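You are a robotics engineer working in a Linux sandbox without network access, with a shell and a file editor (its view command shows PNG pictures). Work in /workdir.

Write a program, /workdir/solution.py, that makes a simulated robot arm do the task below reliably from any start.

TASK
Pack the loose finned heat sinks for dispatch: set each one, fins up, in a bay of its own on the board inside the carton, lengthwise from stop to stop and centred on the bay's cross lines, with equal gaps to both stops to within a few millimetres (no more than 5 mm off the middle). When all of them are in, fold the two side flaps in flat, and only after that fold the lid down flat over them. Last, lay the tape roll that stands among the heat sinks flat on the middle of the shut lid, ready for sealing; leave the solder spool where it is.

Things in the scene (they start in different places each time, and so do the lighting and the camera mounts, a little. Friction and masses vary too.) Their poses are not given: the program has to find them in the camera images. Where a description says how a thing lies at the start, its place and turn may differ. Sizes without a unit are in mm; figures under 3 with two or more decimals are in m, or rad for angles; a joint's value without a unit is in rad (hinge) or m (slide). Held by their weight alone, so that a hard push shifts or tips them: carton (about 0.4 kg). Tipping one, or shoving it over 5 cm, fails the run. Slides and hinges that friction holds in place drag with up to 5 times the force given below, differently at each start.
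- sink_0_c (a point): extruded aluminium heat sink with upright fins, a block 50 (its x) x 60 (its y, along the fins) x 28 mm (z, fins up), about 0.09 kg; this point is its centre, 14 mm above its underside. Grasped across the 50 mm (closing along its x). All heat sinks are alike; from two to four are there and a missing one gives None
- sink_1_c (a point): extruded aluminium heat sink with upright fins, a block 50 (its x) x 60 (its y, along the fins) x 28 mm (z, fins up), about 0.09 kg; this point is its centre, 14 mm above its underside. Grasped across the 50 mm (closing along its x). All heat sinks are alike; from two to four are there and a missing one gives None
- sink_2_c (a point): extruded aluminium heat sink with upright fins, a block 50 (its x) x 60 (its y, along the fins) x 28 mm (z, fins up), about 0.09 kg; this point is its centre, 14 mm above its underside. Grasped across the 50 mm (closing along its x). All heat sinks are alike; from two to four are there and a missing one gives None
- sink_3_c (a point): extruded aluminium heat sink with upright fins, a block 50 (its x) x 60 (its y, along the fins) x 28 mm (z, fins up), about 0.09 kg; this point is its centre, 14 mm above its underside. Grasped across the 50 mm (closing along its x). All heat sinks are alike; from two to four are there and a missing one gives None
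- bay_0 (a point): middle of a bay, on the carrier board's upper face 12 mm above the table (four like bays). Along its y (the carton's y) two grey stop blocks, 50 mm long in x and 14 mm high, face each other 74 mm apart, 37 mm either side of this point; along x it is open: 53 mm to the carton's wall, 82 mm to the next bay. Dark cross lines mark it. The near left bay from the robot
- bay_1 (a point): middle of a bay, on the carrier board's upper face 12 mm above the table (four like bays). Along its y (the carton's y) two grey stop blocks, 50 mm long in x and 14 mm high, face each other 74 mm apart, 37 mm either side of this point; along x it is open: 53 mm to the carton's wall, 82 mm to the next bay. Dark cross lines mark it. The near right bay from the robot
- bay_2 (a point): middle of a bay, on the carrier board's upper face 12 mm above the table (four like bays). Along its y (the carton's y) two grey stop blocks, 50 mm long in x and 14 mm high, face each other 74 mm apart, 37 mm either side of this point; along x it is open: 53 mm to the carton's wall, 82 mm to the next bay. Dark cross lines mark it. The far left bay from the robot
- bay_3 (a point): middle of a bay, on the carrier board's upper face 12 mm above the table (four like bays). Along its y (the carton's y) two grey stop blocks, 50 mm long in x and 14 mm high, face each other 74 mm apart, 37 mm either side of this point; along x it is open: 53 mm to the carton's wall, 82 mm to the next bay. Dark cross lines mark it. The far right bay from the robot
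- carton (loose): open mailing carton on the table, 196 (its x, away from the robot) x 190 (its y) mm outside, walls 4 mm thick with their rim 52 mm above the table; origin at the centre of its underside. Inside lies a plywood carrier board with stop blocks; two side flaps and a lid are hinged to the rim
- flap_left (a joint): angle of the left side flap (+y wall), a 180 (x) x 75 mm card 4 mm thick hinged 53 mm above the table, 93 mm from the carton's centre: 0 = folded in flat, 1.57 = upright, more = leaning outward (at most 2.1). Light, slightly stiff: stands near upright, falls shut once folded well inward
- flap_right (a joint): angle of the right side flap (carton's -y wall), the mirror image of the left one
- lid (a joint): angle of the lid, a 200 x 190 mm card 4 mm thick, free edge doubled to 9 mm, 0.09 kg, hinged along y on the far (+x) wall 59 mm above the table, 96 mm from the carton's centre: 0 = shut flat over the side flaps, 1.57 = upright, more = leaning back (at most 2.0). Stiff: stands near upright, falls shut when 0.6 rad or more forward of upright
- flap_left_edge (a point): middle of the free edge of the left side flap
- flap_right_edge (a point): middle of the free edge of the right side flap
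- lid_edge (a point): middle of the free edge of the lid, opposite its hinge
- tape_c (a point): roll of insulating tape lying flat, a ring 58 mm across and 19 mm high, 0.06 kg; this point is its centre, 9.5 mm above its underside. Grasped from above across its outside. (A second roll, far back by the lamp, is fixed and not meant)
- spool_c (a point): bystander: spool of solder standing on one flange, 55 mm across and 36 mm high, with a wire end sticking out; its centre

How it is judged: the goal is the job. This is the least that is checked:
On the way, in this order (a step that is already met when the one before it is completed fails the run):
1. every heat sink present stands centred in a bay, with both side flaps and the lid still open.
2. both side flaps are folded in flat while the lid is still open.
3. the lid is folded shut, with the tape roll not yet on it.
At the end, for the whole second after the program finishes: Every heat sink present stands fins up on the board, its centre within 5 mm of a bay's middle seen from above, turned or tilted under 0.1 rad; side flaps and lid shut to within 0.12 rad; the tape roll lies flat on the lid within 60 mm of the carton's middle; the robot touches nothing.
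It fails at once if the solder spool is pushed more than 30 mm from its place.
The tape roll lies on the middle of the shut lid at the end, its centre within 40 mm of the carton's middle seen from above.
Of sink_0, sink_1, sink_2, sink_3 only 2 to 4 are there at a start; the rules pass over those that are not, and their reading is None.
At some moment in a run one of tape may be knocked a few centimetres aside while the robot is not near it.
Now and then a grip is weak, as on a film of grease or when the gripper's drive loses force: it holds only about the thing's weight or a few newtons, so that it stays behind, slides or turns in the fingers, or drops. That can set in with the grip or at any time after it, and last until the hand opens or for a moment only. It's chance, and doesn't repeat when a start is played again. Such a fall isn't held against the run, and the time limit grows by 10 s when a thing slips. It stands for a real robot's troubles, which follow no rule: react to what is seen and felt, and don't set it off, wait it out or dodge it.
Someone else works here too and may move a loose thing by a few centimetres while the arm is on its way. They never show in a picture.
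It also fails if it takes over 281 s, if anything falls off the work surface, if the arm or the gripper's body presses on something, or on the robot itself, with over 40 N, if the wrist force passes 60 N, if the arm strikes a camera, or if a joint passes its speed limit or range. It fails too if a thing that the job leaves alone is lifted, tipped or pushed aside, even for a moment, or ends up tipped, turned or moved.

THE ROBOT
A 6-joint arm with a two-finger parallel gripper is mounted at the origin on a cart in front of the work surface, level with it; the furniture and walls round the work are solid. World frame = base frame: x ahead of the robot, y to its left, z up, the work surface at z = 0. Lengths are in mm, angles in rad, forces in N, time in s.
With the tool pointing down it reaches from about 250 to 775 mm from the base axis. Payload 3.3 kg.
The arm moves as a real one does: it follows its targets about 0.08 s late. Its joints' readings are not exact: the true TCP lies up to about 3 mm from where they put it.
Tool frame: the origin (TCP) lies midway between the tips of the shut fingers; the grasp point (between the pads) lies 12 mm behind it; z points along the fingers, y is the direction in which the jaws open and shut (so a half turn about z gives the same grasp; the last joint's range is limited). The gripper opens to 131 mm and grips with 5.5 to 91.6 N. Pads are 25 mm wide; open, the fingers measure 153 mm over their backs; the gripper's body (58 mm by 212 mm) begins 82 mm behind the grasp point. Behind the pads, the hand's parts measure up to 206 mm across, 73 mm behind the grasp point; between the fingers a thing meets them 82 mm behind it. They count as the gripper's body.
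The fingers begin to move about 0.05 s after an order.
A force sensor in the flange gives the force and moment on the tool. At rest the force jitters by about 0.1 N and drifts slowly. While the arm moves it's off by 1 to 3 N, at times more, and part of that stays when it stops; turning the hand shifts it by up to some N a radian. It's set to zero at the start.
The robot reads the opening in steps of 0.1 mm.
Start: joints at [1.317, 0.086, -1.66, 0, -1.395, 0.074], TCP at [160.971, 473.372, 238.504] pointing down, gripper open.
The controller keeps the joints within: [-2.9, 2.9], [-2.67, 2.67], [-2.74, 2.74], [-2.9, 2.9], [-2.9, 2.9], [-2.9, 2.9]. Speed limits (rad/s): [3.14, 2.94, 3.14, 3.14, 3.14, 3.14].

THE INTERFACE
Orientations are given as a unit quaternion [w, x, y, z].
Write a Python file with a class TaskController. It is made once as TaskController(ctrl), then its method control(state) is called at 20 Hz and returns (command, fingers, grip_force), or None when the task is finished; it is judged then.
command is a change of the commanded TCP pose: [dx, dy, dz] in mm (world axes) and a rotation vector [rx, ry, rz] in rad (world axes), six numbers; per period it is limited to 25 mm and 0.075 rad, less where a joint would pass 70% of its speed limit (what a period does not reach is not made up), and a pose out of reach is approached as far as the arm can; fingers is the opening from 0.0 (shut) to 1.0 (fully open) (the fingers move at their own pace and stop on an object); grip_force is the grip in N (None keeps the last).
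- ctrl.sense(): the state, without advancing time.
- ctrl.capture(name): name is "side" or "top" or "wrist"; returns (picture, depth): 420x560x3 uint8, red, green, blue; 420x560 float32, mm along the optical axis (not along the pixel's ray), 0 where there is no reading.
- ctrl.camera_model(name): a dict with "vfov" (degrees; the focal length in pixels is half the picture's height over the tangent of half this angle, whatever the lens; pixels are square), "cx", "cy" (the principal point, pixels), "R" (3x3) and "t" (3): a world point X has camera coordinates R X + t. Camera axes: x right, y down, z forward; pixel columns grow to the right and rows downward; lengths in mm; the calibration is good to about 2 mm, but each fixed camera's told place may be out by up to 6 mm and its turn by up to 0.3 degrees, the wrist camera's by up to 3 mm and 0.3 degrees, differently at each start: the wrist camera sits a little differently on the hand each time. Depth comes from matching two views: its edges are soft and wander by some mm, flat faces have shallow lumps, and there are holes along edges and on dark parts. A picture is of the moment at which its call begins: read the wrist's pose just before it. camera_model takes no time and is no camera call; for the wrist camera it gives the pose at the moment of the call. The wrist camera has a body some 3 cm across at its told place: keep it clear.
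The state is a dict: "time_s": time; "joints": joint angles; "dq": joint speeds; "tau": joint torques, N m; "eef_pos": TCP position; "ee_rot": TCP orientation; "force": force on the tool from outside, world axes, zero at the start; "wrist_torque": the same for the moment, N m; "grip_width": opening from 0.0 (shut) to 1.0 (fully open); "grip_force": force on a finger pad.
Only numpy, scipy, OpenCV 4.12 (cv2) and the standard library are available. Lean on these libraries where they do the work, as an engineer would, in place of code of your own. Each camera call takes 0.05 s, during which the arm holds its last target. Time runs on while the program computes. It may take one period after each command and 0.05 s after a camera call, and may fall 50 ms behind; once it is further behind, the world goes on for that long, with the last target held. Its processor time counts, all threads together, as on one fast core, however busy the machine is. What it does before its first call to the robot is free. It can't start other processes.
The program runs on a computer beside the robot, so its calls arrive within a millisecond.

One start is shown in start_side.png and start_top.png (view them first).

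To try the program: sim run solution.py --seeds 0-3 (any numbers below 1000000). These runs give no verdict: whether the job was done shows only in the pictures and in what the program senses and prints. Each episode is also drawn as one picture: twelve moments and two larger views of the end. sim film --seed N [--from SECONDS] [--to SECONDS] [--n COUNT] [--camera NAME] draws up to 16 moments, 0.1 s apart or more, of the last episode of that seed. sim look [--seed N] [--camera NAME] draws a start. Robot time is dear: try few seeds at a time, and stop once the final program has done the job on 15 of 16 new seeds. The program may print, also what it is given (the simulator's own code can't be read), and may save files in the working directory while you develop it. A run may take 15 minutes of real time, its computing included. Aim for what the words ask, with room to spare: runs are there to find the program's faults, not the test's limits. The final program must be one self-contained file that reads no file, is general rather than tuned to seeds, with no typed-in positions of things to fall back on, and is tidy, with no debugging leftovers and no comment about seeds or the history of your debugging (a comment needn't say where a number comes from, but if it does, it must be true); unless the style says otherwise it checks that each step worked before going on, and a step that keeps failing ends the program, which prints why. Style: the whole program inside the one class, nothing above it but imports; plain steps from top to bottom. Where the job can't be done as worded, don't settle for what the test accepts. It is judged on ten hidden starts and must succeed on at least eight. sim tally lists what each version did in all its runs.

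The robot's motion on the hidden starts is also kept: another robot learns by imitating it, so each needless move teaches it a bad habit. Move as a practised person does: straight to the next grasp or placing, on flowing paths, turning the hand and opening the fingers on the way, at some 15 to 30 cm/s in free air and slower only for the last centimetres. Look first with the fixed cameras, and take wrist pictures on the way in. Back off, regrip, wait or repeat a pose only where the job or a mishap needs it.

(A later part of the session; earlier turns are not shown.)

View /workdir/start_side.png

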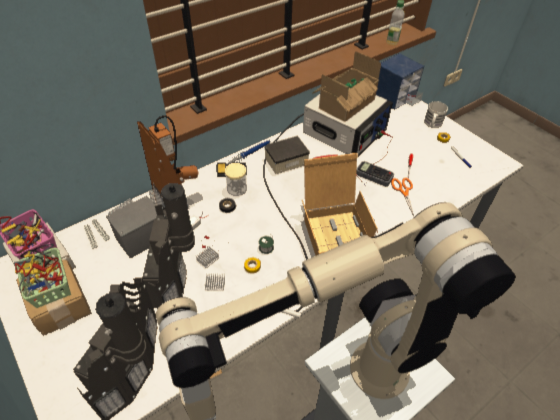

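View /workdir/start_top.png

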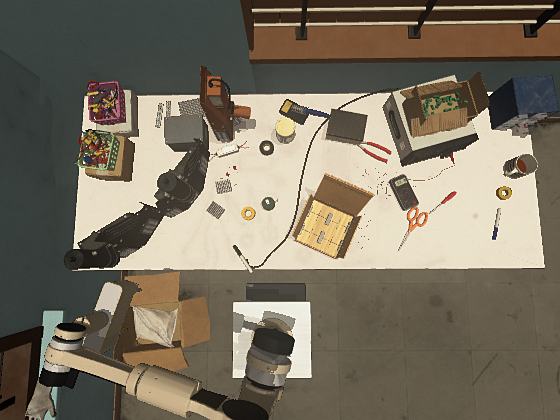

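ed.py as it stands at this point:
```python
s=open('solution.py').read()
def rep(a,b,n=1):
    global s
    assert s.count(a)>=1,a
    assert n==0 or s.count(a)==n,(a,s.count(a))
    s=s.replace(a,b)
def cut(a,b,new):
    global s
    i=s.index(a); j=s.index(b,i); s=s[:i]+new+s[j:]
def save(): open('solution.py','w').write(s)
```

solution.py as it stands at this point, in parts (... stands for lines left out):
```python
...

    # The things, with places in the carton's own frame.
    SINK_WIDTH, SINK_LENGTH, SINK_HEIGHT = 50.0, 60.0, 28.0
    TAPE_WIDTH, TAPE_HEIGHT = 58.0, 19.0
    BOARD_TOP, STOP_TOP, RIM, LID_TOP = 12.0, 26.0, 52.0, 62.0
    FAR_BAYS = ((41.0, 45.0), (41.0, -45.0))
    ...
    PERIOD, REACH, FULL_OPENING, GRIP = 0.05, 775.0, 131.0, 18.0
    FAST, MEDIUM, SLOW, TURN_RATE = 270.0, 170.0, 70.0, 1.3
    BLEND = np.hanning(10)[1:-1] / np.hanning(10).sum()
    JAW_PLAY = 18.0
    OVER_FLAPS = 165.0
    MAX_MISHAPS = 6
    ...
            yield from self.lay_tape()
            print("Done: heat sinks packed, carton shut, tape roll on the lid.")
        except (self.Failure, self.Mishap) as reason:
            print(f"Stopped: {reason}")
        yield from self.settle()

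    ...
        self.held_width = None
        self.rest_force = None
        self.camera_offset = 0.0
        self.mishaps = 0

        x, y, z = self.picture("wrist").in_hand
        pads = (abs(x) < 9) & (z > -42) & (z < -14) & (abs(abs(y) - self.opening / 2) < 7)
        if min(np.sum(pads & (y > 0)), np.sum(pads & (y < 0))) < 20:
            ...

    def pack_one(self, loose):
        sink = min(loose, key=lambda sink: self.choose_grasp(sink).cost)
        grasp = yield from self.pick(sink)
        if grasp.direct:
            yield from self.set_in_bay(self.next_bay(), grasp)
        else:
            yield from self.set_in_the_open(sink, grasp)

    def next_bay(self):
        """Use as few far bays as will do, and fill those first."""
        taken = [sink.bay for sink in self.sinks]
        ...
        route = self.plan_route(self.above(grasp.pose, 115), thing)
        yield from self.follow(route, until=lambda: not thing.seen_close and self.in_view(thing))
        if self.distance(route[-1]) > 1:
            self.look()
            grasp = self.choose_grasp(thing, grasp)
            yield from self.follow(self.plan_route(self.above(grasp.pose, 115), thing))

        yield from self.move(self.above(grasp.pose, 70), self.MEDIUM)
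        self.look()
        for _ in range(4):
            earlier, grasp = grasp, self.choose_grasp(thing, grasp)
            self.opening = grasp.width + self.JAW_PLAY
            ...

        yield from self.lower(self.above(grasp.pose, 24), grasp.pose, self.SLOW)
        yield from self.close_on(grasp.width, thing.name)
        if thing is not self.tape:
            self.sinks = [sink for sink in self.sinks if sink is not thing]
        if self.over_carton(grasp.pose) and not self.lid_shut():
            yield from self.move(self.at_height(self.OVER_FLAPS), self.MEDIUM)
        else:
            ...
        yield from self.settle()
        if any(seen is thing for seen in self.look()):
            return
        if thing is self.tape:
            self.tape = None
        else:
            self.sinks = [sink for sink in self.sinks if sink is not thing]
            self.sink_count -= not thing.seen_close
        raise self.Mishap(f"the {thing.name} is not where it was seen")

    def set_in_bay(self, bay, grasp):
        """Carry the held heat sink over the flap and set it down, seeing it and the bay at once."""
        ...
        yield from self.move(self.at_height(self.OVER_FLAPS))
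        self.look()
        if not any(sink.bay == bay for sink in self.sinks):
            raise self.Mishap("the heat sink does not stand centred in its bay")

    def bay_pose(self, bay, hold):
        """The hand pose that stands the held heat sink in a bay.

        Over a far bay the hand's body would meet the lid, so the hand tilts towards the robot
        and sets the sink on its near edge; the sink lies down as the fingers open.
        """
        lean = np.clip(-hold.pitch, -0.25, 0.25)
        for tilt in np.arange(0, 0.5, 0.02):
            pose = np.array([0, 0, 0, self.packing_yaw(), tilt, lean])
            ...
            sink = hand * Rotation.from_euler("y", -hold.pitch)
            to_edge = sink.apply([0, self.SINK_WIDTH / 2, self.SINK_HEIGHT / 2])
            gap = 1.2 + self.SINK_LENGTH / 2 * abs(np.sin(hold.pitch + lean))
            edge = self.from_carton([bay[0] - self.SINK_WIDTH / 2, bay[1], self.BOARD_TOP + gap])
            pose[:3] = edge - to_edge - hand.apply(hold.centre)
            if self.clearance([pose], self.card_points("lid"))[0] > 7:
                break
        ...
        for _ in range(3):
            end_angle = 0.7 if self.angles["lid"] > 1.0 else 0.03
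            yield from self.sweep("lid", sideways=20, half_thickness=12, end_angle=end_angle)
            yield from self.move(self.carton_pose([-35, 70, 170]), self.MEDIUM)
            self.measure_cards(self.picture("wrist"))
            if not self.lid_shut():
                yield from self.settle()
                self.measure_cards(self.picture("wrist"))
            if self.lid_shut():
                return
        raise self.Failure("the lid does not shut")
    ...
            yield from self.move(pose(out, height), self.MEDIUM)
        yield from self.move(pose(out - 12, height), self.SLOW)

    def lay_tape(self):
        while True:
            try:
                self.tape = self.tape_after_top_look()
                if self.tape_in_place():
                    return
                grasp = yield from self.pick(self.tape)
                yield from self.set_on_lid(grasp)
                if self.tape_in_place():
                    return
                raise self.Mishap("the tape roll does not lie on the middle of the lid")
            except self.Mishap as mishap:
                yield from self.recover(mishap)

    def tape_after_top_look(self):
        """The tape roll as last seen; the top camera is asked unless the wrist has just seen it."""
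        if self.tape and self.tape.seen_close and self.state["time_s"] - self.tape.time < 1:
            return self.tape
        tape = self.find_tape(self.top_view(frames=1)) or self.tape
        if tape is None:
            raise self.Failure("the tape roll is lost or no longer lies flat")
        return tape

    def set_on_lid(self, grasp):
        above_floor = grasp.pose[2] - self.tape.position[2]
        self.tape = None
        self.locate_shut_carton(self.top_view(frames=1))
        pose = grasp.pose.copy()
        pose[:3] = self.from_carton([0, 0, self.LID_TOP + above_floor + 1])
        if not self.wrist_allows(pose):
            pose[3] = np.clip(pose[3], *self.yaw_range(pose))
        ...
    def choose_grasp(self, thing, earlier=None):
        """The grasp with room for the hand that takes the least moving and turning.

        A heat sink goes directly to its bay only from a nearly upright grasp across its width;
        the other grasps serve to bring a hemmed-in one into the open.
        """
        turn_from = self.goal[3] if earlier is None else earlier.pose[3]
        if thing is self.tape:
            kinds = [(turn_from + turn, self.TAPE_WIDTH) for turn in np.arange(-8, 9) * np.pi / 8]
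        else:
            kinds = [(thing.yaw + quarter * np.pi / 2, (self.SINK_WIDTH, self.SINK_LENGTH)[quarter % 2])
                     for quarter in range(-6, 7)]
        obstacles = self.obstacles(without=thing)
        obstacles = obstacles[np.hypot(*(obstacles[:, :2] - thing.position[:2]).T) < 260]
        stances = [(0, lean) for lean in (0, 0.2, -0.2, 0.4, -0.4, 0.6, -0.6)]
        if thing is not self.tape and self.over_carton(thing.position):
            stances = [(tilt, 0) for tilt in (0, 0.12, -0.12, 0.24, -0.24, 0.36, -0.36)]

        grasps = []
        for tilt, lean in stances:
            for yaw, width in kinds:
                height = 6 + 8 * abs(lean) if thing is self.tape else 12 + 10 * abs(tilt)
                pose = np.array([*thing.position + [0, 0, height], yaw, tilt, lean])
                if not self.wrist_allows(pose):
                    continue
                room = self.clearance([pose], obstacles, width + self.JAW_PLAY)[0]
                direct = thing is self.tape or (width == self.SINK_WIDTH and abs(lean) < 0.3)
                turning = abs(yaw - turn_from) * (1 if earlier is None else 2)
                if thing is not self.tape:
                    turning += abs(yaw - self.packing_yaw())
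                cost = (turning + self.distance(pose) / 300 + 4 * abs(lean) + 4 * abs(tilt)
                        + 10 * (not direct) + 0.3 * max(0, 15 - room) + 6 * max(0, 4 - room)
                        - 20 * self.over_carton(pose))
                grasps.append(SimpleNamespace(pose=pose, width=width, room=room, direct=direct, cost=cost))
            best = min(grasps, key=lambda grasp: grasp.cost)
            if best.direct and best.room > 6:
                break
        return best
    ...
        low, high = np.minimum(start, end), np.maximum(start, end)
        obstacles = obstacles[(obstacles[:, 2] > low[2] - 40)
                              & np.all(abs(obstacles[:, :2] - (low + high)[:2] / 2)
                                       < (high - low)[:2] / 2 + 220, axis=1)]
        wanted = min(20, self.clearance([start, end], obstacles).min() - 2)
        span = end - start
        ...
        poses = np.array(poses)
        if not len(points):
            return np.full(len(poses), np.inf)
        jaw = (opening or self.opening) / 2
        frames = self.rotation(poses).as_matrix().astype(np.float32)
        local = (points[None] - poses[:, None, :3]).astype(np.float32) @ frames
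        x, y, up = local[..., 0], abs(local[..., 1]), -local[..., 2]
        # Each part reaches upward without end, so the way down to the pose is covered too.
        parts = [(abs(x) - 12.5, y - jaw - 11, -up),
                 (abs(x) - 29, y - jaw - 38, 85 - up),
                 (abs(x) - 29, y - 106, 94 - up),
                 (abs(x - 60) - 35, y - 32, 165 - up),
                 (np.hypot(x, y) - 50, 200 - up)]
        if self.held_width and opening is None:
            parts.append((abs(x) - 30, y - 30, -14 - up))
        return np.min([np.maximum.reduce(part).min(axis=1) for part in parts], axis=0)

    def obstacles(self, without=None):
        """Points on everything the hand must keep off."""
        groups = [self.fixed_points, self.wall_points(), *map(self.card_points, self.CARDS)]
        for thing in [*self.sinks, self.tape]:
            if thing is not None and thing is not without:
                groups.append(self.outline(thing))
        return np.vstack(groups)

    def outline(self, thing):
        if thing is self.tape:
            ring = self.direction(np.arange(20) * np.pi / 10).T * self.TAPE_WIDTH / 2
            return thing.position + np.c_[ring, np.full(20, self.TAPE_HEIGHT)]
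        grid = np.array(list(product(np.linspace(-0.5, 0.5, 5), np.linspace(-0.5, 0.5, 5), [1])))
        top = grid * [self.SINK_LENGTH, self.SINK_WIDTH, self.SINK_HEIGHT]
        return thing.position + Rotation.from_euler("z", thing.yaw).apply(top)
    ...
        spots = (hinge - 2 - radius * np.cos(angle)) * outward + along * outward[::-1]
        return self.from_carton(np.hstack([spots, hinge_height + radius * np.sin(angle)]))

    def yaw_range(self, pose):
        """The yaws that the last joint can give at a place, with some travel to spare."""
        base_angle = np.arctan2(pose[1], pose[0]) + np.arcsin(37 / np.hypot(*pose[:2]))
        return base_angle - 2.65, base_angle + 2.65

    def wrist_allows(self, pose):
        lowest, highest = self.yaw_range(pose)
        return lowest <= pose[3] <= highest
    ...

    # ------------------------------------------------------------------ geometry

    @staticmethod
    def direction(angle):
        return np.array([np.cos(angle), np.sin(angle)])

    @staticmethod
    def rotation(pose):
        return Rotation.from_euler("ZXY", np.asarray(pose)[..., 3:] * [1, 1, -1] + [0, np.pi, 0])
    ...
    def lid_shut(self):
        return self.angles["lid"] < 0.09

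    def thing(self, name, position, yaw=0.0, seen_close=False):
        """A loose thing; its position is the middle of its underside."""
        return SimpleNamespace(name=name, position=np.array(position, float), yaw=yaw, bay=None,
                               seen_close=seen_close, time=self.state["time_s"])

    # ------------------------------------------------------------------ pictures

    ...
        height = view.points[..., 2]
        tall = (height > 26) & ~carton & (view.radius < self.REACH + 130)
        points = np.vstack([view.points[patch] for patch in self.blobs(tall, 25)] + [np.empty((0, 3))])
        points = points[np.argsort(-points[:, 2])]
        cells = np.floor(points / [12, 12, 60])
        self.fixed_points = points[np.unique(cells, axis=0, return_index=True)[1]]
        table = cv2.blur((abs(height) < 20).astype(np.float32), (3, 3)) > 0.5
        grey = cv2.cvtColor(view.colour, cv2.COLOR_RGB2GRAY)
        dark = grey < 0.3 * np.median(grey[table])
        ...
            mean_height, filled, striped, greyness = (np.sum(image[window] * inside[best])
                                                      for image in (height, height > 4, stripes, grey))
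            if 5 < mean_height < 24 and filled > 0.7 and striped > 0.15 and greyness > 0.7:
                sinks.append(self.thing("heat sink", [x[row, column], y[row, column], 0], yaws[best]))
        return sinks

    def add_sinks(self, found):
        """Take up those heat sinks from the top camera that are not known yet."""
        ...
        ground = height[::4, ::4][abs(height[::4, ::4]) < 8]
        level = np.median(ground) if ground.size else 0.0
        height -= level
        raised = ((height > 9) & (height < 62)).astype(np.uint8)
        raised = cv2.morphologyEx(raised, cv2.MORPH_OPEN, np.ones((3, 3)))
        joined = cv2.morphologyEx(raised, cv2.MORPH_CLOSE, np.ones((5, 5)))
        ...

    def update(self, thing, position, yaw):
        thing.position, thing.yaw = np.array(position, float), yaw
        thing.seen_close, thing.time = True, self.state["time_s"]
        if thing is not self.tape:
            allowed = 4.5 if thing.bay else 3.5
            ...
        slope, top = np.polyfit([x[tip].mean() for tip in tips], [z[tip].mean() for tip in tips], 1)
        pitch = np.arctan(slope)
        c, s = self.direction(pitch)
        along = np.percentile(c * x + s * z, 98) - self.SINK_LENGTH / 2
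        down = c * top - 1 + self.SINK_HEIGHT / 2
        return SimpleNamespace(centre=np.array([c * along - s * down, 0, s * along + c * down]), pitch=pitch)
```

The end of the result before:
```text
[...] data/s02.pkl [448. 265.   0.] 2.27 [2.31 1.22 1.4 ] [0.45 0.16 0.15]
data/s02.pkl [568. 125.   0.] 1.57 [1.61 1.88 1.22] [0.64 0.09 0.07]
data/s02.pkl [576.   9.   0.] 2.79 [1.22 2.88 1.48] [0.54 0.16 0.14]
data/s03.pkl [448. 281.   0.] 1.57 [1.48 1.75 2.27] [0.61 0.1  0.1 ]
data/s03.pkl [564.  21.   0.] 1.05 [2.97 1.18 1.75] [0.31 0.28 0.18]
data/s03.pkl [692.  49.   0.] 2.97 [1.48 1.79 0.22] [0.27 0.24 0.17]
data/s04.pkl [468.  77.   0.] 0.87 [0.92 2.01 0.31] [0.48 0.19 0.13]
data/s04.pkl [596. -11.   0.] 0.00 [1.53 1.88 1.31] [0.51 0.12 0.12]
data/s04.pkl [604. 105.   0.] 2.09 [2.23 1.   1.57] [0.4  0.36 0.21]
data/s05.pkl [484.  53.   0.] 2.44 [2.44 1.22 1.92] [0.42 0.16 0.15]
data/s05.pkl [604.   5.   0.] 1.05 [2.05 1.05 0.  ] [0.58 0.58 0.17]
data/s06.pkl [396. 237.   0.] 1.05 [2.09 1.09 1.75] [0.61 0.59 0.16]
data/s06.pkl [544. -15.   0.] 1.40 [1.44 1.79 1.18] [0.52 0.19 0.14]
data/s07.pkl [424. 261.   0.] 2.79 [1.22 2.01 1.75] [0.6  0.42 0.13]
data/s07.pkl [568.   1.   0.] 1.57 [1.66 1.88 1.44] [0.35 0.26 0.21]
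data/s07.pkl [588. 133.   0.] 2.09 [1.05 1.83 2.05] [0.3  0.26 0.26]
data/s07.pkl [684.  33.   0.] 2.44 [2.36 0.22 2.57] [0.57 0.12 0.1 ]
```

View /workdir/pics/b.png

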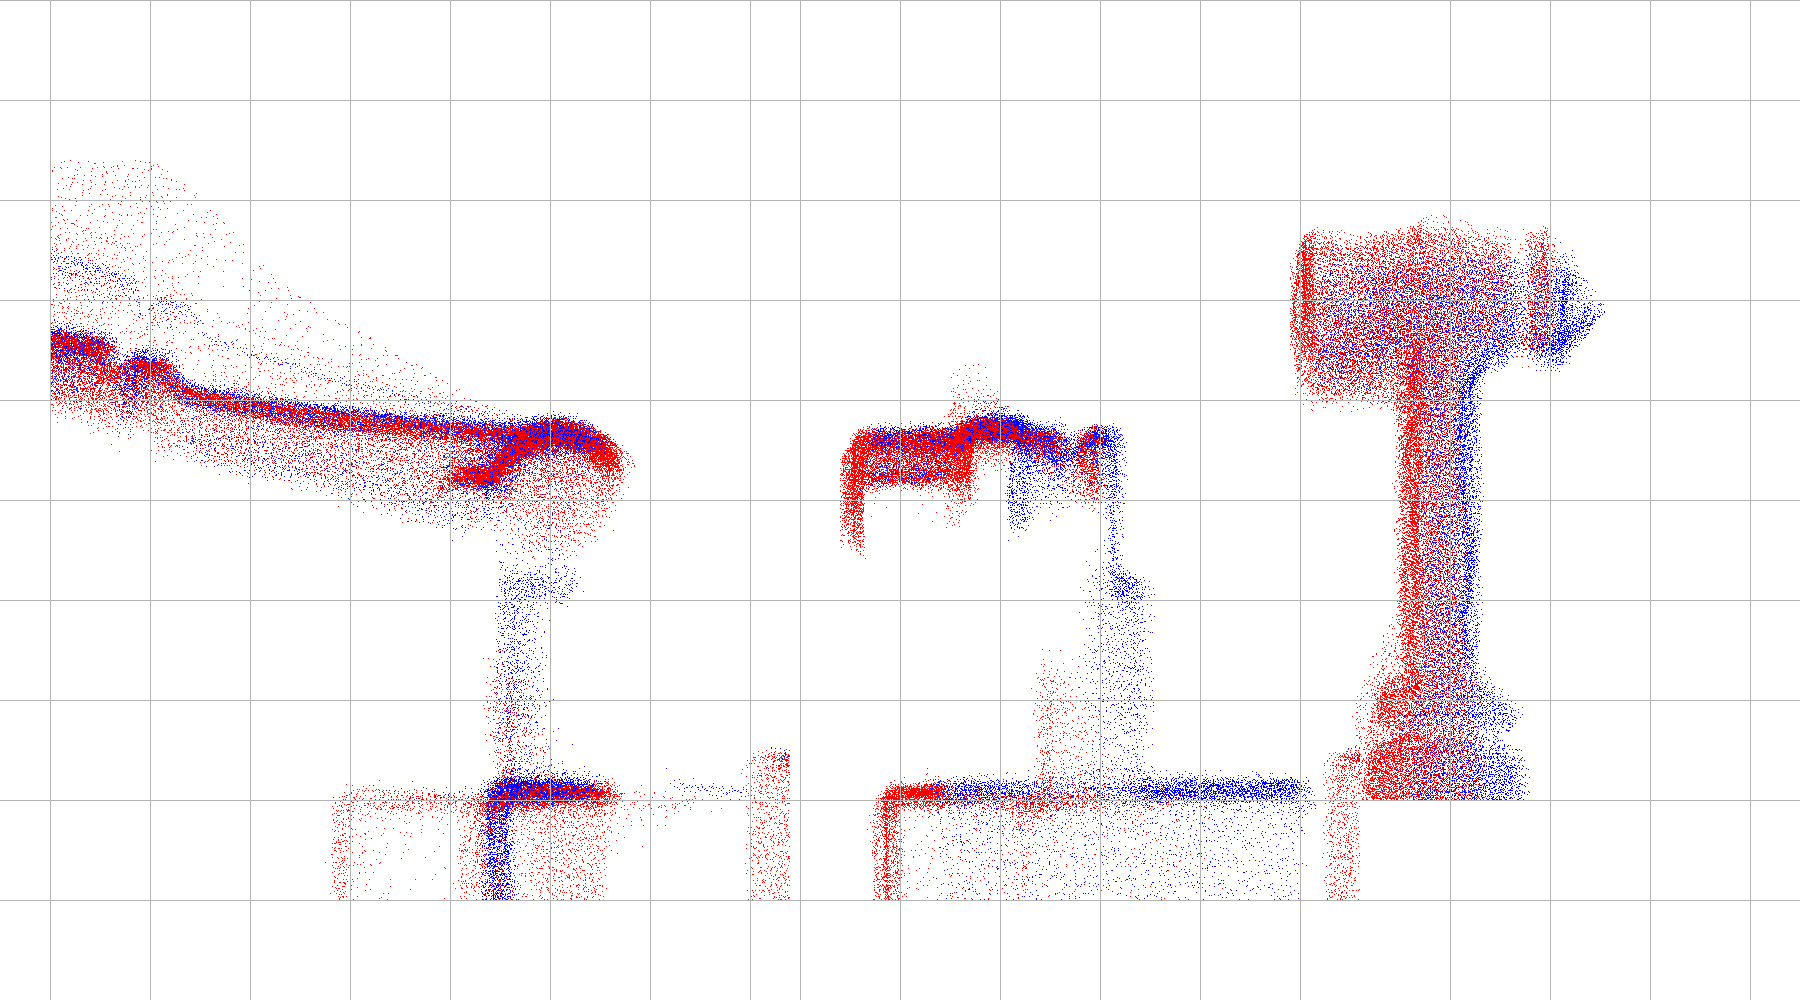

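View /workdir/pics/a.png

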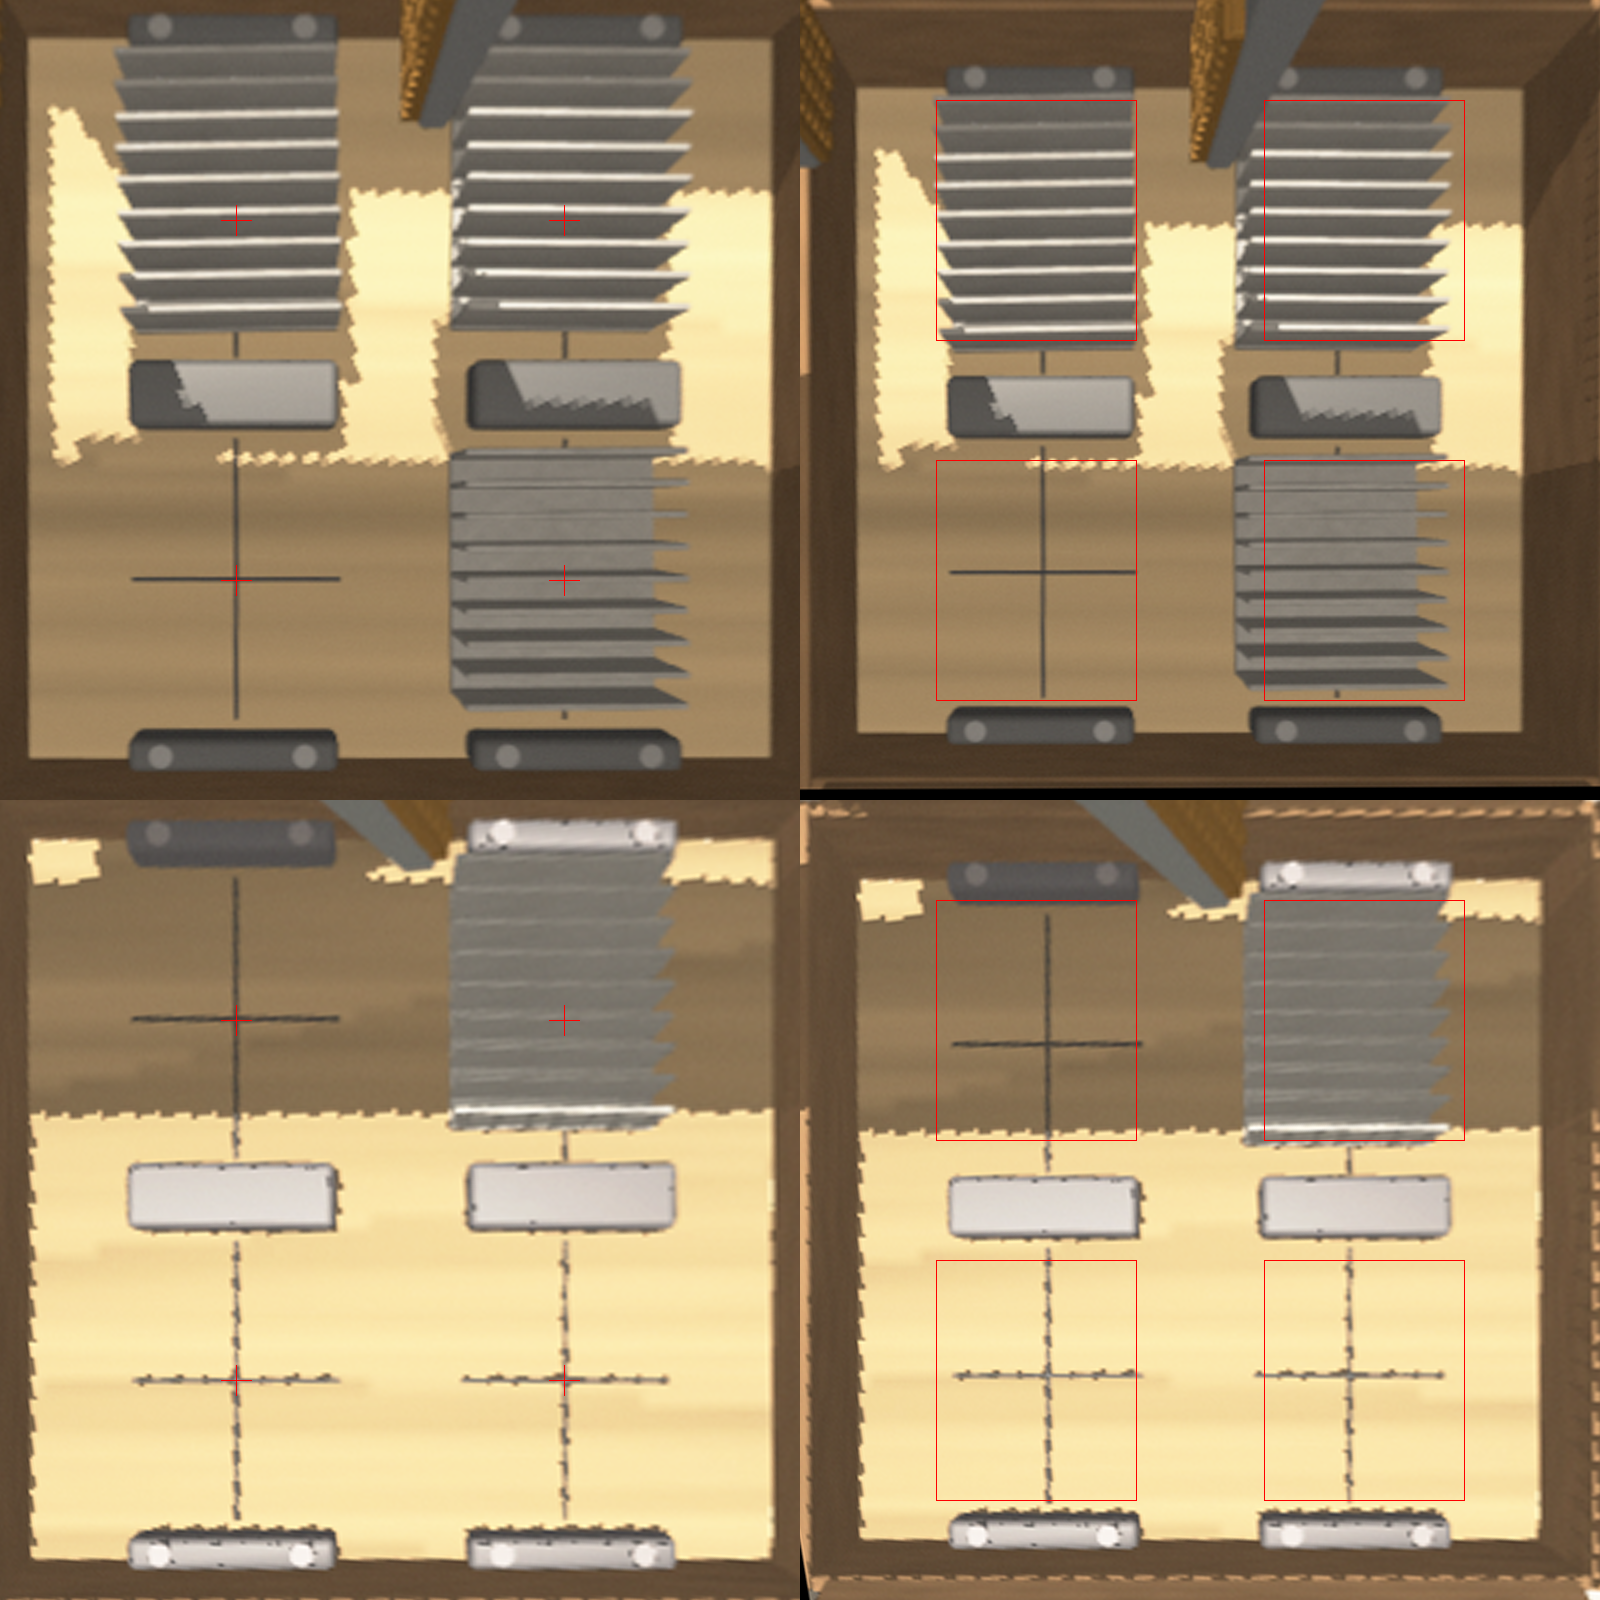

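```bash
cd /workdir; awk '($1>11.5&&$1<14.5&&NR%5==0){print $1,$4,$14,$15,$16,"|",$17,$18}' runs/r003/traj.txt
cat > p4.py <<'E'
from ed import *
rep("    TAPE_WIDTH, TAPE_HEIGHT","    FIN_PITCH = 7.3\n    TAPE_WIDTH, TAPE_HEIGHT")
rep("        self.mishaps = 0\n","        self.mishaps = 0\n        self.aim = {bay: np.zeros(2) for bay in self.FAR_BAYS + self.NEAR_BAYS}\n")
# bays by lean
rep("self.set_in_bay(self.next_bay(), grasp)","self.set_in_bay(self.next_bay(grasp.pose[5]), grasp)")
cut("    def next_bay","    def pick(",'''    def next_bay(self, lean, held=None):
        """A free bay for a hand with this lean, or None. Far bays are used only if needed, and first."""
        others = [sink for sink in self.sinks if sink is not held]
        near = [bay for bay in self.NEAR_BAYS if all(sink.bay != bay for sink in others)]
        far = [bay for bay in self.FAR_BAYS if all(sink.bay != bay for sink in others)]
        waiting = self.sink_count - sum(sink.bay is not None for sink in others)
        strays = [self.to_carton(sink.position) for sink in others if sink.bay is None]
        for bay in far + near if waiting > len(near) else near + far:
            clear_of_flap = abs(lean) < 0.2 or (abs(lean) < 0.5 and lean * bay[1] > 0)
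            if clear_of_flap and all(abs(stray - bay).max() > 70 for stray in strays):
                return bay
        return None

''')
rep('''        grasp = yield from self.pick(sink)
        if grasp.direct:
            yield from self.set_in_bay(self.next_bay(grasp.pose[5]), grasp)
''','''        grasp = yield from self.pick(sink)
        bay = self.next_bay(grasp.pose[5])
        if grasp.direct and bay:
            yield from self.set_in_bay(bay, grasp)
''')
rep("(0, 0.2, -0.2, 0.4, -0.4, 0.6, -0.6)]","(0, 0.17, -0.17, 0.3, -0.3, 0.42, -0.42, 0.6, -0.6)]")
rep("        for tilt, lean in stances:\n","        for tilt, lean in stances:\n            bay = thing is not self.tape and self.next_bay(lean, thing)\n")
rep("(width == self.SINK_WIDTH and abs(lean) < 0.3)","(width == self.SINK_WIDTH and bay is not None)")
rep("only from a nearly upright grasp across its width;\n        the other grasps serve","only from a grasp across its width, with a lean that a\n        free bay allows; the other grasps serve")
rep("np.clip(-hold.pitch, -0.25, 0.25)","np.clip(-hold.pitch, *((-0.2, 0.5) if bay[1] > 0 else (-0.5, 0.2)))")
rep("thing.position[:2]).T) < 260]","thing.position[:2]).T) < 140 + 0.7 * obstacles[:, 2]]")
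rep("/ 2 + 220, axis=1)]","/ 2 + 140 + 0.4 * obstacles[:, 2:], axis=1)]")
rep('''            edge = self.from_carton([bay[0] - self.SINK_WIDTH / 2, bay[1], self.BOARD_TOP + gap])
''','''            x, y = bay + self.aim[bay] + [10 * tilt - self.SINK_WIDTH / 2, 0]
            edge = self.from_carton([x, y, self.BOARD_TOP + gap])
''')
rep("the sink lies down as the fingers open.","the sink lies down as the fingers open, sliding back a\n        little, which is allowed for.")
rep('''        self.look()
        if not any(sink.bay == bay for sink in self.sinks):
''','''        for _ in range(2):
            seen = [sink for sink in self.look() if abs(self.to_carton(sink.position) - bay).max() < 8]
            if seen and seen[0].bay:
                return
            yield from self.settle()
        if seen:
            self.aim[bay] -= 0.6 * (self.to_carton(seen[0].position) - bay)
''')
rep('''            raise self.Mishap("the heat sink does not stand centred in its bay")''','''        raise self.Mishap("the heat sink does not stand centred in its bay")''')
rep("98) - self.SINK_LENGTH / 2","98) - 1.5 - self.SINK_LENGTH / 2")
rep("        along = np.percentile","        # Depth edges are soft: they push the end outward and the fins' tips down.\n        along = np.percentile")
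# arm model
cut("        jaw = (opening or","    def obstacles",'''        jaw = (opening or self.opening) / 2
        frames = self.rotation(poses).as_matrix().astype(np.float32)
        offsets = (points[None] - poses[:, None, :3]).astype(np.float32)
        x, y, down = np.moveaxis(offsets @ frames, -1, 0)
        y = abs(y)
        # Each part reaches upward without end, so the way down to the pose is covered too.
        parts = [(abs(x) - 12.5, y - jaw - 11, down),
                 (abs(x) - 29, y - jaw - 38, down + 85),
                 (abs(x) - 29, y - 106, down + 94),
                 (abs(x - 60) - 35, y - 32, down + 165),
                 (np.hypot(x, y) - 45, down + 200)]
        if self.held_width and opening is None:
            parts.append((abs(x) - 30, y - 30, down - 14))

        # The wrist's housing and the forearm stick out to the left of the hand.
        to_wrist = -self.WRIST_HEIGHT * frames[:, :, 2]
        base_angles = self.base_angle((poses[:, :3] + to_wrist).T)
        arm_frames = Rotation.from_euler("z", base_angles).as_matrix().astype(np.float32)
        out, left, up = np.moveaxis((offsets - to_wrist[:, None]) @ arm_frames, -1, 0)
        parts += [(abs(out + 8) - 47, abs(left - 50) - 82, -up - 50),
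                  (abs(out + 150) - 150, abs(left - 53) - 29, -up - 45)]

        # Only the top camera sees the tallest things, and less exactly.
        doubt = 12 * (points[:, 2] > 265)
        return np.min([(np.maximum.reduce(part) - doubt).min(axis=1) for part in parts], axis=0)

''')
rep("    JAW_PLAY = 18.0","    WRIST_HEIGHT, WRIST_OFFSET = 348.0, 37.0\n    JAW_PLAY = 18.0")
cut("    def yaw_range","    def wrist_allows",'''    def base_angle(self, point):
        return np.arctan2(point[1], point[0]) + np.arcsin(self.WRIST_OFFSET / np.hypot(point[0], point[1]))

    def yaw_range(self, pose):
        """The yaws that the last joint can give at a place, with some travel to spare."""
        travel = 2.65 - 0.6 * np.hypot(*pose[4:])
        return self.base_angle(pose) - travel, self.base_angle(pose) + travel

''')
rep("if best.direct and best.room > 6:","if best.direct and best.room > 12:")
# headings from stripes
rep('''                sinks.append(self.thing("heat sink", [x[row, column], y[row, column], 0], yaws[best]))
        return sinks
''','''                yaw = self.heading_from_fins(view, pixels[row, column], yaws[best])
                sinks.append(self.thing("heat sink", [x[row, column], y[row, column], 0], yaw))
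        return sinks

    def heading_from_fins(self, view, pixel, outline_yaw):
        """The fins repeat along a heat sink's long side; its outline settles what aliasing leaves open."""
        column, row = np.rint(pixel).astype(int)
        rows, columns = np.mgrid[row - 7:row + 8, column - 7:column + 8]
        grey = np.log(view.colour[rows, columns].sum(axis=-1) + 1.0)
        ripple = (grey - cv2.blur(grey, (3, 3))) * (np.hypot(rows - row, columns - column) < 6.5)
        rays = np.dstack([columns - view.centre[0], rows - view.centre[1], 0 * grey + view.focal]) @ view.frame
        spots = rays[..., :2] / rays[..., 2:] * (0.8 * self.SINK_HEIGHT - view.origin[2])
        yaws = np.arange(72) * np.pi / 72
        waves = np.exp(2j * np.pi / self.FIN_PITCH * spots.reshape(-1, 2) @ self.direction(yaws))
        return yaws[np.argmax(abs(ripple.ravel() @ waves) * (2.5 + np.cos(4 * (yaws - outline_yaw))))]
''')
# wrist blobs by colour
cut("        raised = ((height > 9)","    @staticmethod\n    def finned",'''        raised = (height > 9) & (height < 62)
        cut_off = cv2.dilate(view.hidden.astype(np.uint8), np.ones((5, 5))) > 0

        def whole_patches(colour_test):
            mask = np.zeros(raised.shape, np.uint8)
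            mask[raised] = colour_test(view.colour[raised])
            mask = cv2.morphologyEx(mask, cv2.MORPH_OPEN, np.ones((3, 3)))
            for pixels in self.blobs(cv2.morphologyEx(mask, cv2.MORPH_CLOSE, np.ones((5, 5))), 450):
                if cut_off[pixels].sum() < 25:
                    patch = points[pixels][mask[pixels] > 0]
                    yield patch, *self.fit_rectangle(patch)

        seen = []
        for patch, centre, _, length, width in whole_patches(self.is_yellow):
            if 50 < width and length < 66:
                self.tape = self.tape or self.thing("tape roll", [*centre, 0])
                seen.append(self.update(self.tape, [*centre, self.floor(centre) + level], 0.0))
        for patch, centre, yaw, length, width in whole_patches(self.is_metal):
            middle = patch[np.hypot(*(patch[:, :2] - centre).T) < 22, 2]
            in_carton = self.over_carton(centre)
            if (55 < length < 70 and 45 < width < 57 and length - width > 5 and self.finned(middle, patch)
                    and (self.over_carton(view.hand) or not in_carton)):
                base = max(self.BOARD_TOP * in_carton + level, np.percentile(middle, 95) - self.SINK_HEIGHT)
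                seen.append(self.update(self.track(centre, seen), [*centre, base], yaw))
        for patch, centre, _, length, width in whole_patches(self.is_dark):
            if width > 35 and not self.over_carton(centre):
                self.forget_low_points(centre, length / 2 + 20)
                self.fixed_points = np.vstack([self.fixed_points, self.thin_out(patch, 6)])
        for thing in seen:
            self.forget_low_points(thing.position[:2], 30)
        return seen

    def forget_low_points(self, centre, radius):
        outside = np.hypot(*(self.fixed_points[:, :2] - centre).T) > radius
        self.fixed_points = self.fixed_points[outside | (self.fixed_points[:, 2] > 62)]

''')
rep('''        points = points[np.argsort(-points[:, 2])]
        cells = np.floor(points / [12, 12, 60])
        self.fixed_points = points[np.unique(cells, axis=0, return_index=True)[1]]
''','''        self.fixed_points = self.thin_out(points, 12)
''')
rep('''    @staticmethod
    def thin_dark_lines''','''    @staticmethod
    def is_dark(colour):
        """Black or dark green, as the solder spool is."""
        red, green, _ = np.moveaxis(colour, -1, 0).astype(np.float32)
        return (green < 36) | (red < 0.83 * green)

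    def is_metal(self, colour):
        return ~self.is_dark(colour) & (colour[..., 2] > 0.7 * colour[..., 1])

    @staticmethod
    def thin_out(points, spacing):
        """Keep the highest point of each cell."""
        points = points[np.argsort(-points[:, 2])]
        cells = np.floor(points / [spacing, spacing, 60]) @ [1e6, 1e3, 1]
        return points[np.unique(cells, return_index=True)[1]]

    @staticmethod
    def thin_dark_lines''')
# lid and tape
rep('''            yield from self.move(self.carton_pose([-35, 70, 170]), self.MEDIUM)
            self.measure_cards(self.picture("wrist"))
            if not self.lid_shut():
                yield from self.settle()
                self.measure_cards(self.picture("wrist"))
''','''            self.tape = self.find_tape(self.top_view(frames=1)) or self.tape
            yield from self.move(self.carton_pose([-20, 150, 170]))
            self.measure_cards(self.picture("wrist"), ["lid"])
            if not self.lid_shut():
                yield from self.settle()
                self.measure_cards(self.picture("wrist"), ["lid"])
''')
cut("    def lay_tape","    def set_on_lid",'''    def lay_tape(self):
        while not self.tape_in_place():
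            try:
                if self.tape is None:
                    yield from self.search_for_tape()
                    continue
                grasp = yield from self.pick(self.tape)
                yield from self.set_on_lid(grasp)
                if not self.tape_in_place():
                    raise self.Mishap("the tape roll does not lie on the middle of the lid")
            except self.Mishap as mishap:
                yield from self.recover(mishap)

    def search_for_tape(self):
        """Ask the top camera, then look at the lid and ask again with the arm out of the way."""
        self.tape = self.find_tape(self.top_view())
        if self.tape is None:
            yield from self.follow(self.plan_route(self.carton_pose([-20, 40, 240])))
            yield from self.settle()
            self.look()
            self.tape = self.tape or self.find_tape(self.top_view())
        if self.tape is None:
            raise self.Failure("the tape roll is lost or no longer lies flat")

''')
rep('''        above_floor = grasp.pose[2] - self.tape.position[2]
        self.tape = None
''','')
rep("self.LID_TOP + above_floor + 1]","self.LID_TOP + grasp.height + 1]")
rep("SimpleNamespace(pose=pose, width=width, room=room, direct=direct, cost=cost)","SimpleNamespace(pose=pose, height=height, width=width, room=room,\n                                              direct=direct, cost=cost)")
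rep('''        if thing is not self.tape:
            self.sinks = [sink for sink in self.sinks if sink is not thing]
        if self.over''','''        self.forget(thing)
        if self.over''')
rep('''        if thing is self.tape:
            self.tape = None
        else:
            self.sinks = [sink for sink in self.sinks if sink is not thing]
            self.sink_count -= not thing.seen_close
        raise self.Mishap(f"the {thing.name} is not where it was seen")
''','''        if thing is not self.tape and not thing.seen_close:
            self.sink_count -= 1
        self.forget(thing)
        raise self.Mishap(f"the {thing.name} is not where it was seen")

    def forget(self, thing):
        self.sinks = [sink for sink in self.sinks if sink is not thing]
        if thing is self.tape:
            self.tape = None
''')
rep('''            print(f"Stopped: {reason}")
        yield from self.settle()''','''            print(f"Stopped: {reason}")''')
rep(''',
                               seen_close=seen_close, time=self.state["time_s"])''',''',
                               seen_close=seen_close)''')
rep('''        thing.seen_close, thing.time = True, self.state["time_s"]''','''        thing.seen_close = True''')
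rep("    def thing(self, name","    @staticmethod\n    def thing(name")
save()
E
python3 p4.py; python3 off.py | head -50
```

```text
11.633 27.354 -1.455 -1.419 -0.888 | 52.596 17.332
11.883 28.559 -0.162 -1.523 -2.143 | 52.596 17.325
12.133 60.93 -0.161 -1.255 -0.759 | 52.596 17.33
12.383 105.301 -1.385 -0.611 -1.633 | 52.596 17.33
12.683 154.073 -0.108 -1.342 -0.173 | 52.596 17.333
12.933 167.789 -1.953 0.051 -0.834 | 52.596 17.335
13.233 120.006 -3.048 -1.926 -1.847 | 52.596 17.328
13.483 84.589 -0.342 -1.592 -1.418 | 52.596 17.328
13.733 53.534 -1.609 -2.42 -1.527 | 52.596 17.328
13.983 36.426 -1.973 -1.258 -1.301 | 52.596 17.327
14.233 31.437 -1.313 -1.279 -1.274 | 52.596 17.329
14.483 31.455 -1.61 -1.357 -0.845 | 67.821 0.0
cpu 0.034862978999999905 0.26604292799999985
7 off 0.8 [ 440.73 -227.02   -0.37] {'left flap': 1.95, 'right flap': 1.82, 'lid': 1.7} tape [445.94  41.17   0.  ] 836 3398
    [424. 261.   0.] 1.22 [424.   261.    12.    -1.92   0.     0.  ] 50.0 13.1 True 2 0.016 0.190
    [568.   1.   0.] 1.66 [568.     1.    12.    -1.48   0.     0.  ] 50.0 34.9 True 1 0.014 0.019
    [588. 133.   0.] 2.05 [588.   133.    12.    -1.09   0.     0.17] 50.0 50.5 True 2 0.029 0.128
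    [684.  33.   0.] 2.36 [684.    33.    12.    -0.79   0.     0.  ] 50.0 40.5 True 2 0.003 0.078
cpu 0.014325624000000037 0.1194487099999999
6 off 2.1 [ 450.53 -291.93   -0.37] {'left flap': 1.76, 'right flap': 1.86, 'lid': 1.73} tape [541.23 119.28   0.  ] 822 3511
    [396. 237.   0.] 1.09 [396.   237.    12.     1.09   0.     0.  ] 50.0 50.7 True 1 0.014 0.021
    [544. -15.   0.] 1.44 [544.  -15.   12.   -1.7   0.    0. ] 50.0 39.9 True 1 0.011 0.031
cpu 0.047408176000000246 0.287317045
5 off 1.4 [ 479.18 -253.53   -0.41] {'left flap': 2.05, 'right flap': 1.81, 'lid': 1.83} tape [399.54 301.95   0.  ] 871 4166
    [484.  53.   0.] 2.49 [484.    53.    12.    -0.65   0.     0.  ] 50.0 40.4 True 1 0.015 0.046
    [604.   5.   0.] 1.05 [604.     5.    12.     1.05   0.     0.  ] 50.0 49.9 True 2 0.002 0.046
cpu 0.05754840799999972 0.24559280900000013
4 off 2.4 [ 452.64 -249.25   -0.36] {'left flap': 1.74, 'right flap': 1.99, 'lid': 1.86} tape [434.65 238.15   0.  ] 837 4261
    [468.  77.   0.] 0.92 [468.    77.    12.     0.92   0.     0.  ] 50.0 52.4 True 1 0.015 0.032
    [596. -11.   0.] 1.53 [596.   -11.    12.    -1.61   0.     0.  ] 50.0 57.6 True 2 0.015 0.048
    [604. 105.   0.] 2.23 [604.   105.    12.    -0.92   0.     0.  ] 50.0 23.5 True 2 0.015 0.277
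cpu 0.013596975000000011 0.1267729249999996
3 off -0.7 [ 430.04 -214.4    -0.16] {'left flap': 1.86, 'right flap': 1.96, 'lid': 1.8} tape [560.9  130.49   0.  ] 828 4360
    [448. 281.   0.] 1.48 [448.   281.    12.    -1.66   0.     0.3 ] 50.0 40.1 True 2 0.021 0.235
    [564.  21.   0.] 1.18 [564.    21.    12.     1.18   0.     0.  ] 50.0 43.2 True 1 0.003 0.031
    [692.  49.   0.] 1.48 [692.    49.    12.    -1.66   0.     0.  ] 50.0 42.2 True 2 0.014 0.115
cpu 0.009155995000000416 0.12438059399999979
2 off 1.5 [ 404.99 -268.97   -0.26] {'left flap': 2.01, 'right flap': 1.82, 'lid': 1.79} tape [457.21 135.22   0.  ] 821 3367
    [440.  25.   0.] 1.05 [440.    25.    12.     1.05   0.     0.  ] 50.0 53.1 True 1 0.016 0.032
    [448. 265.   0.] 2.31 [448.   265.    12.    -0.83   0.    -0.3 ] 50.0 14.2 True 1 0.032 0.031
    [568. 125.   0.] 1.61 [568.   125.    12.    -1.53   0.     0.17] 50.0 36.3 True 2 0.016 0.096
    [576.   9.   0.] 1.27 [576.     9.    12.     1.27   0.     0.  ] 50.0 52.2 True 1 0.004 0.030
cpu 0.0325367519999995 0.16508557900000032
1 off 2.0 [ 445.31 -324.74   -0.42] {'left flap': 1.82, 'right flap': 1.92, 'lid': 1.77} tape [647.97 163.09   0.  ] 790 3580
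    [380. 365.   0.] 1.05 [380.   365.    12.     1.05   0.     0.  ] 50.0 31.6 True 2 0.003 0.078
    [496. 101.   0.] 2.36 [496.   101.    12.    -0.79   0.     0.  ] 50.0 38.4 True 1 0.015 0.031
    [544. -23.   0.] 2.71 [544.   -23.    12.    -0.44   0.     0.  ] 50.0 50.9 True 1 0.002 0.031
    [564. 221.   0.] 1.83 [564.   221.    12.    -1.31   0.     0.42] 50.0 29.1 True 2 0.033 0.207
cpu 0.00842013199999947 0.12084230299999987
0 off 2.4 [ 454.92 -234.19   -0.47] {'left flap': 1.86, 'right flap': 1.87, 'lid': 1.8} tape [656.07  81.31   0.  ] 819 4343
    [444.  37.   0.] 0.61 [444.    37.    12.     0.61   0.     0.  ] 50.0 39.5 True 1 0.015 0.036
    [568. 121.   0.] 1.09 [568.   121.    12.    -2.05   0.     0.17] 50.0 22.8 True 2 0.019 0.109
2 0.126 [('heat sink', array([556.  , 113.65,  -0.85]), np.float64(1.08)), ('heat sink', array([433.93,  34.46,  -0.85]), np.float64(0.63))] [ 454.92 -234.19   -0.47] 0.0 {'left flap': 1.86, 'right flap': 1.87, 'lid': 1.8}
3 0.044 [('heat sink', array([434.69,  36.53,  -0.02]), np.float64(0.61))] [ 454.92 -234.19   -0.47] 0.0 {'left flap': 1.86, 'right flap': 1.87, 'lid': 1.8}
4 0.021 [('heat sink', array([434.68,  36.12,   0.21]), np.float64(0.62))] [ 454.92 -234.19   -0.47] 0.0 {'left flap': 1.86, 'right flap': 1.87, 'lid': 1.8}
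5 0.018 [] [ 454.92 -234.19   -0.47] 0.0 {'left flap': 1.86, 'right flap': 1.87, 'lid': 1.8}
6 0.049 [] [ 446.55 -231.66   -0.46] -0.41784954 {'left flap': 1.84, 'right flap': 1.81, 'lid': 1.83}
7 0.050 [] [ 446.03 -232.07   -0.46] -0.014389038 {'left flap': 1.84, 'right flap': 1.81, 'lid': 1.83}
8 0.048 [] [ 446.92 -231.46   -0.46] -0.6377497 {'left flap': 1.84, 'right flap': 1.8, 'lid': 1.83}
   rect 4081 (array([434.69,  36.53]), np.float64(0.6143633002898344), np.float64(62.53804609619351), np.float64(49.96103174337432))
   rect 7021 (array([434.68,  36.12]), np.float64(0.6200488163220174), np.float64(63.311644782333985), np.float64(50.94913165500961))
         5189 function calls in 0.060 seconds
Traceback (most recent call last):
  File "/workdir/off.py", line 28, in <module>
    cProfile.run('c.look()',sort='tottime')
    ~~~~~~~~~~~~^^^^^^^^^^^^^^^^^^^^^^^^^^^
BrokenPipeError: [Errno 32] Broken pipe
```

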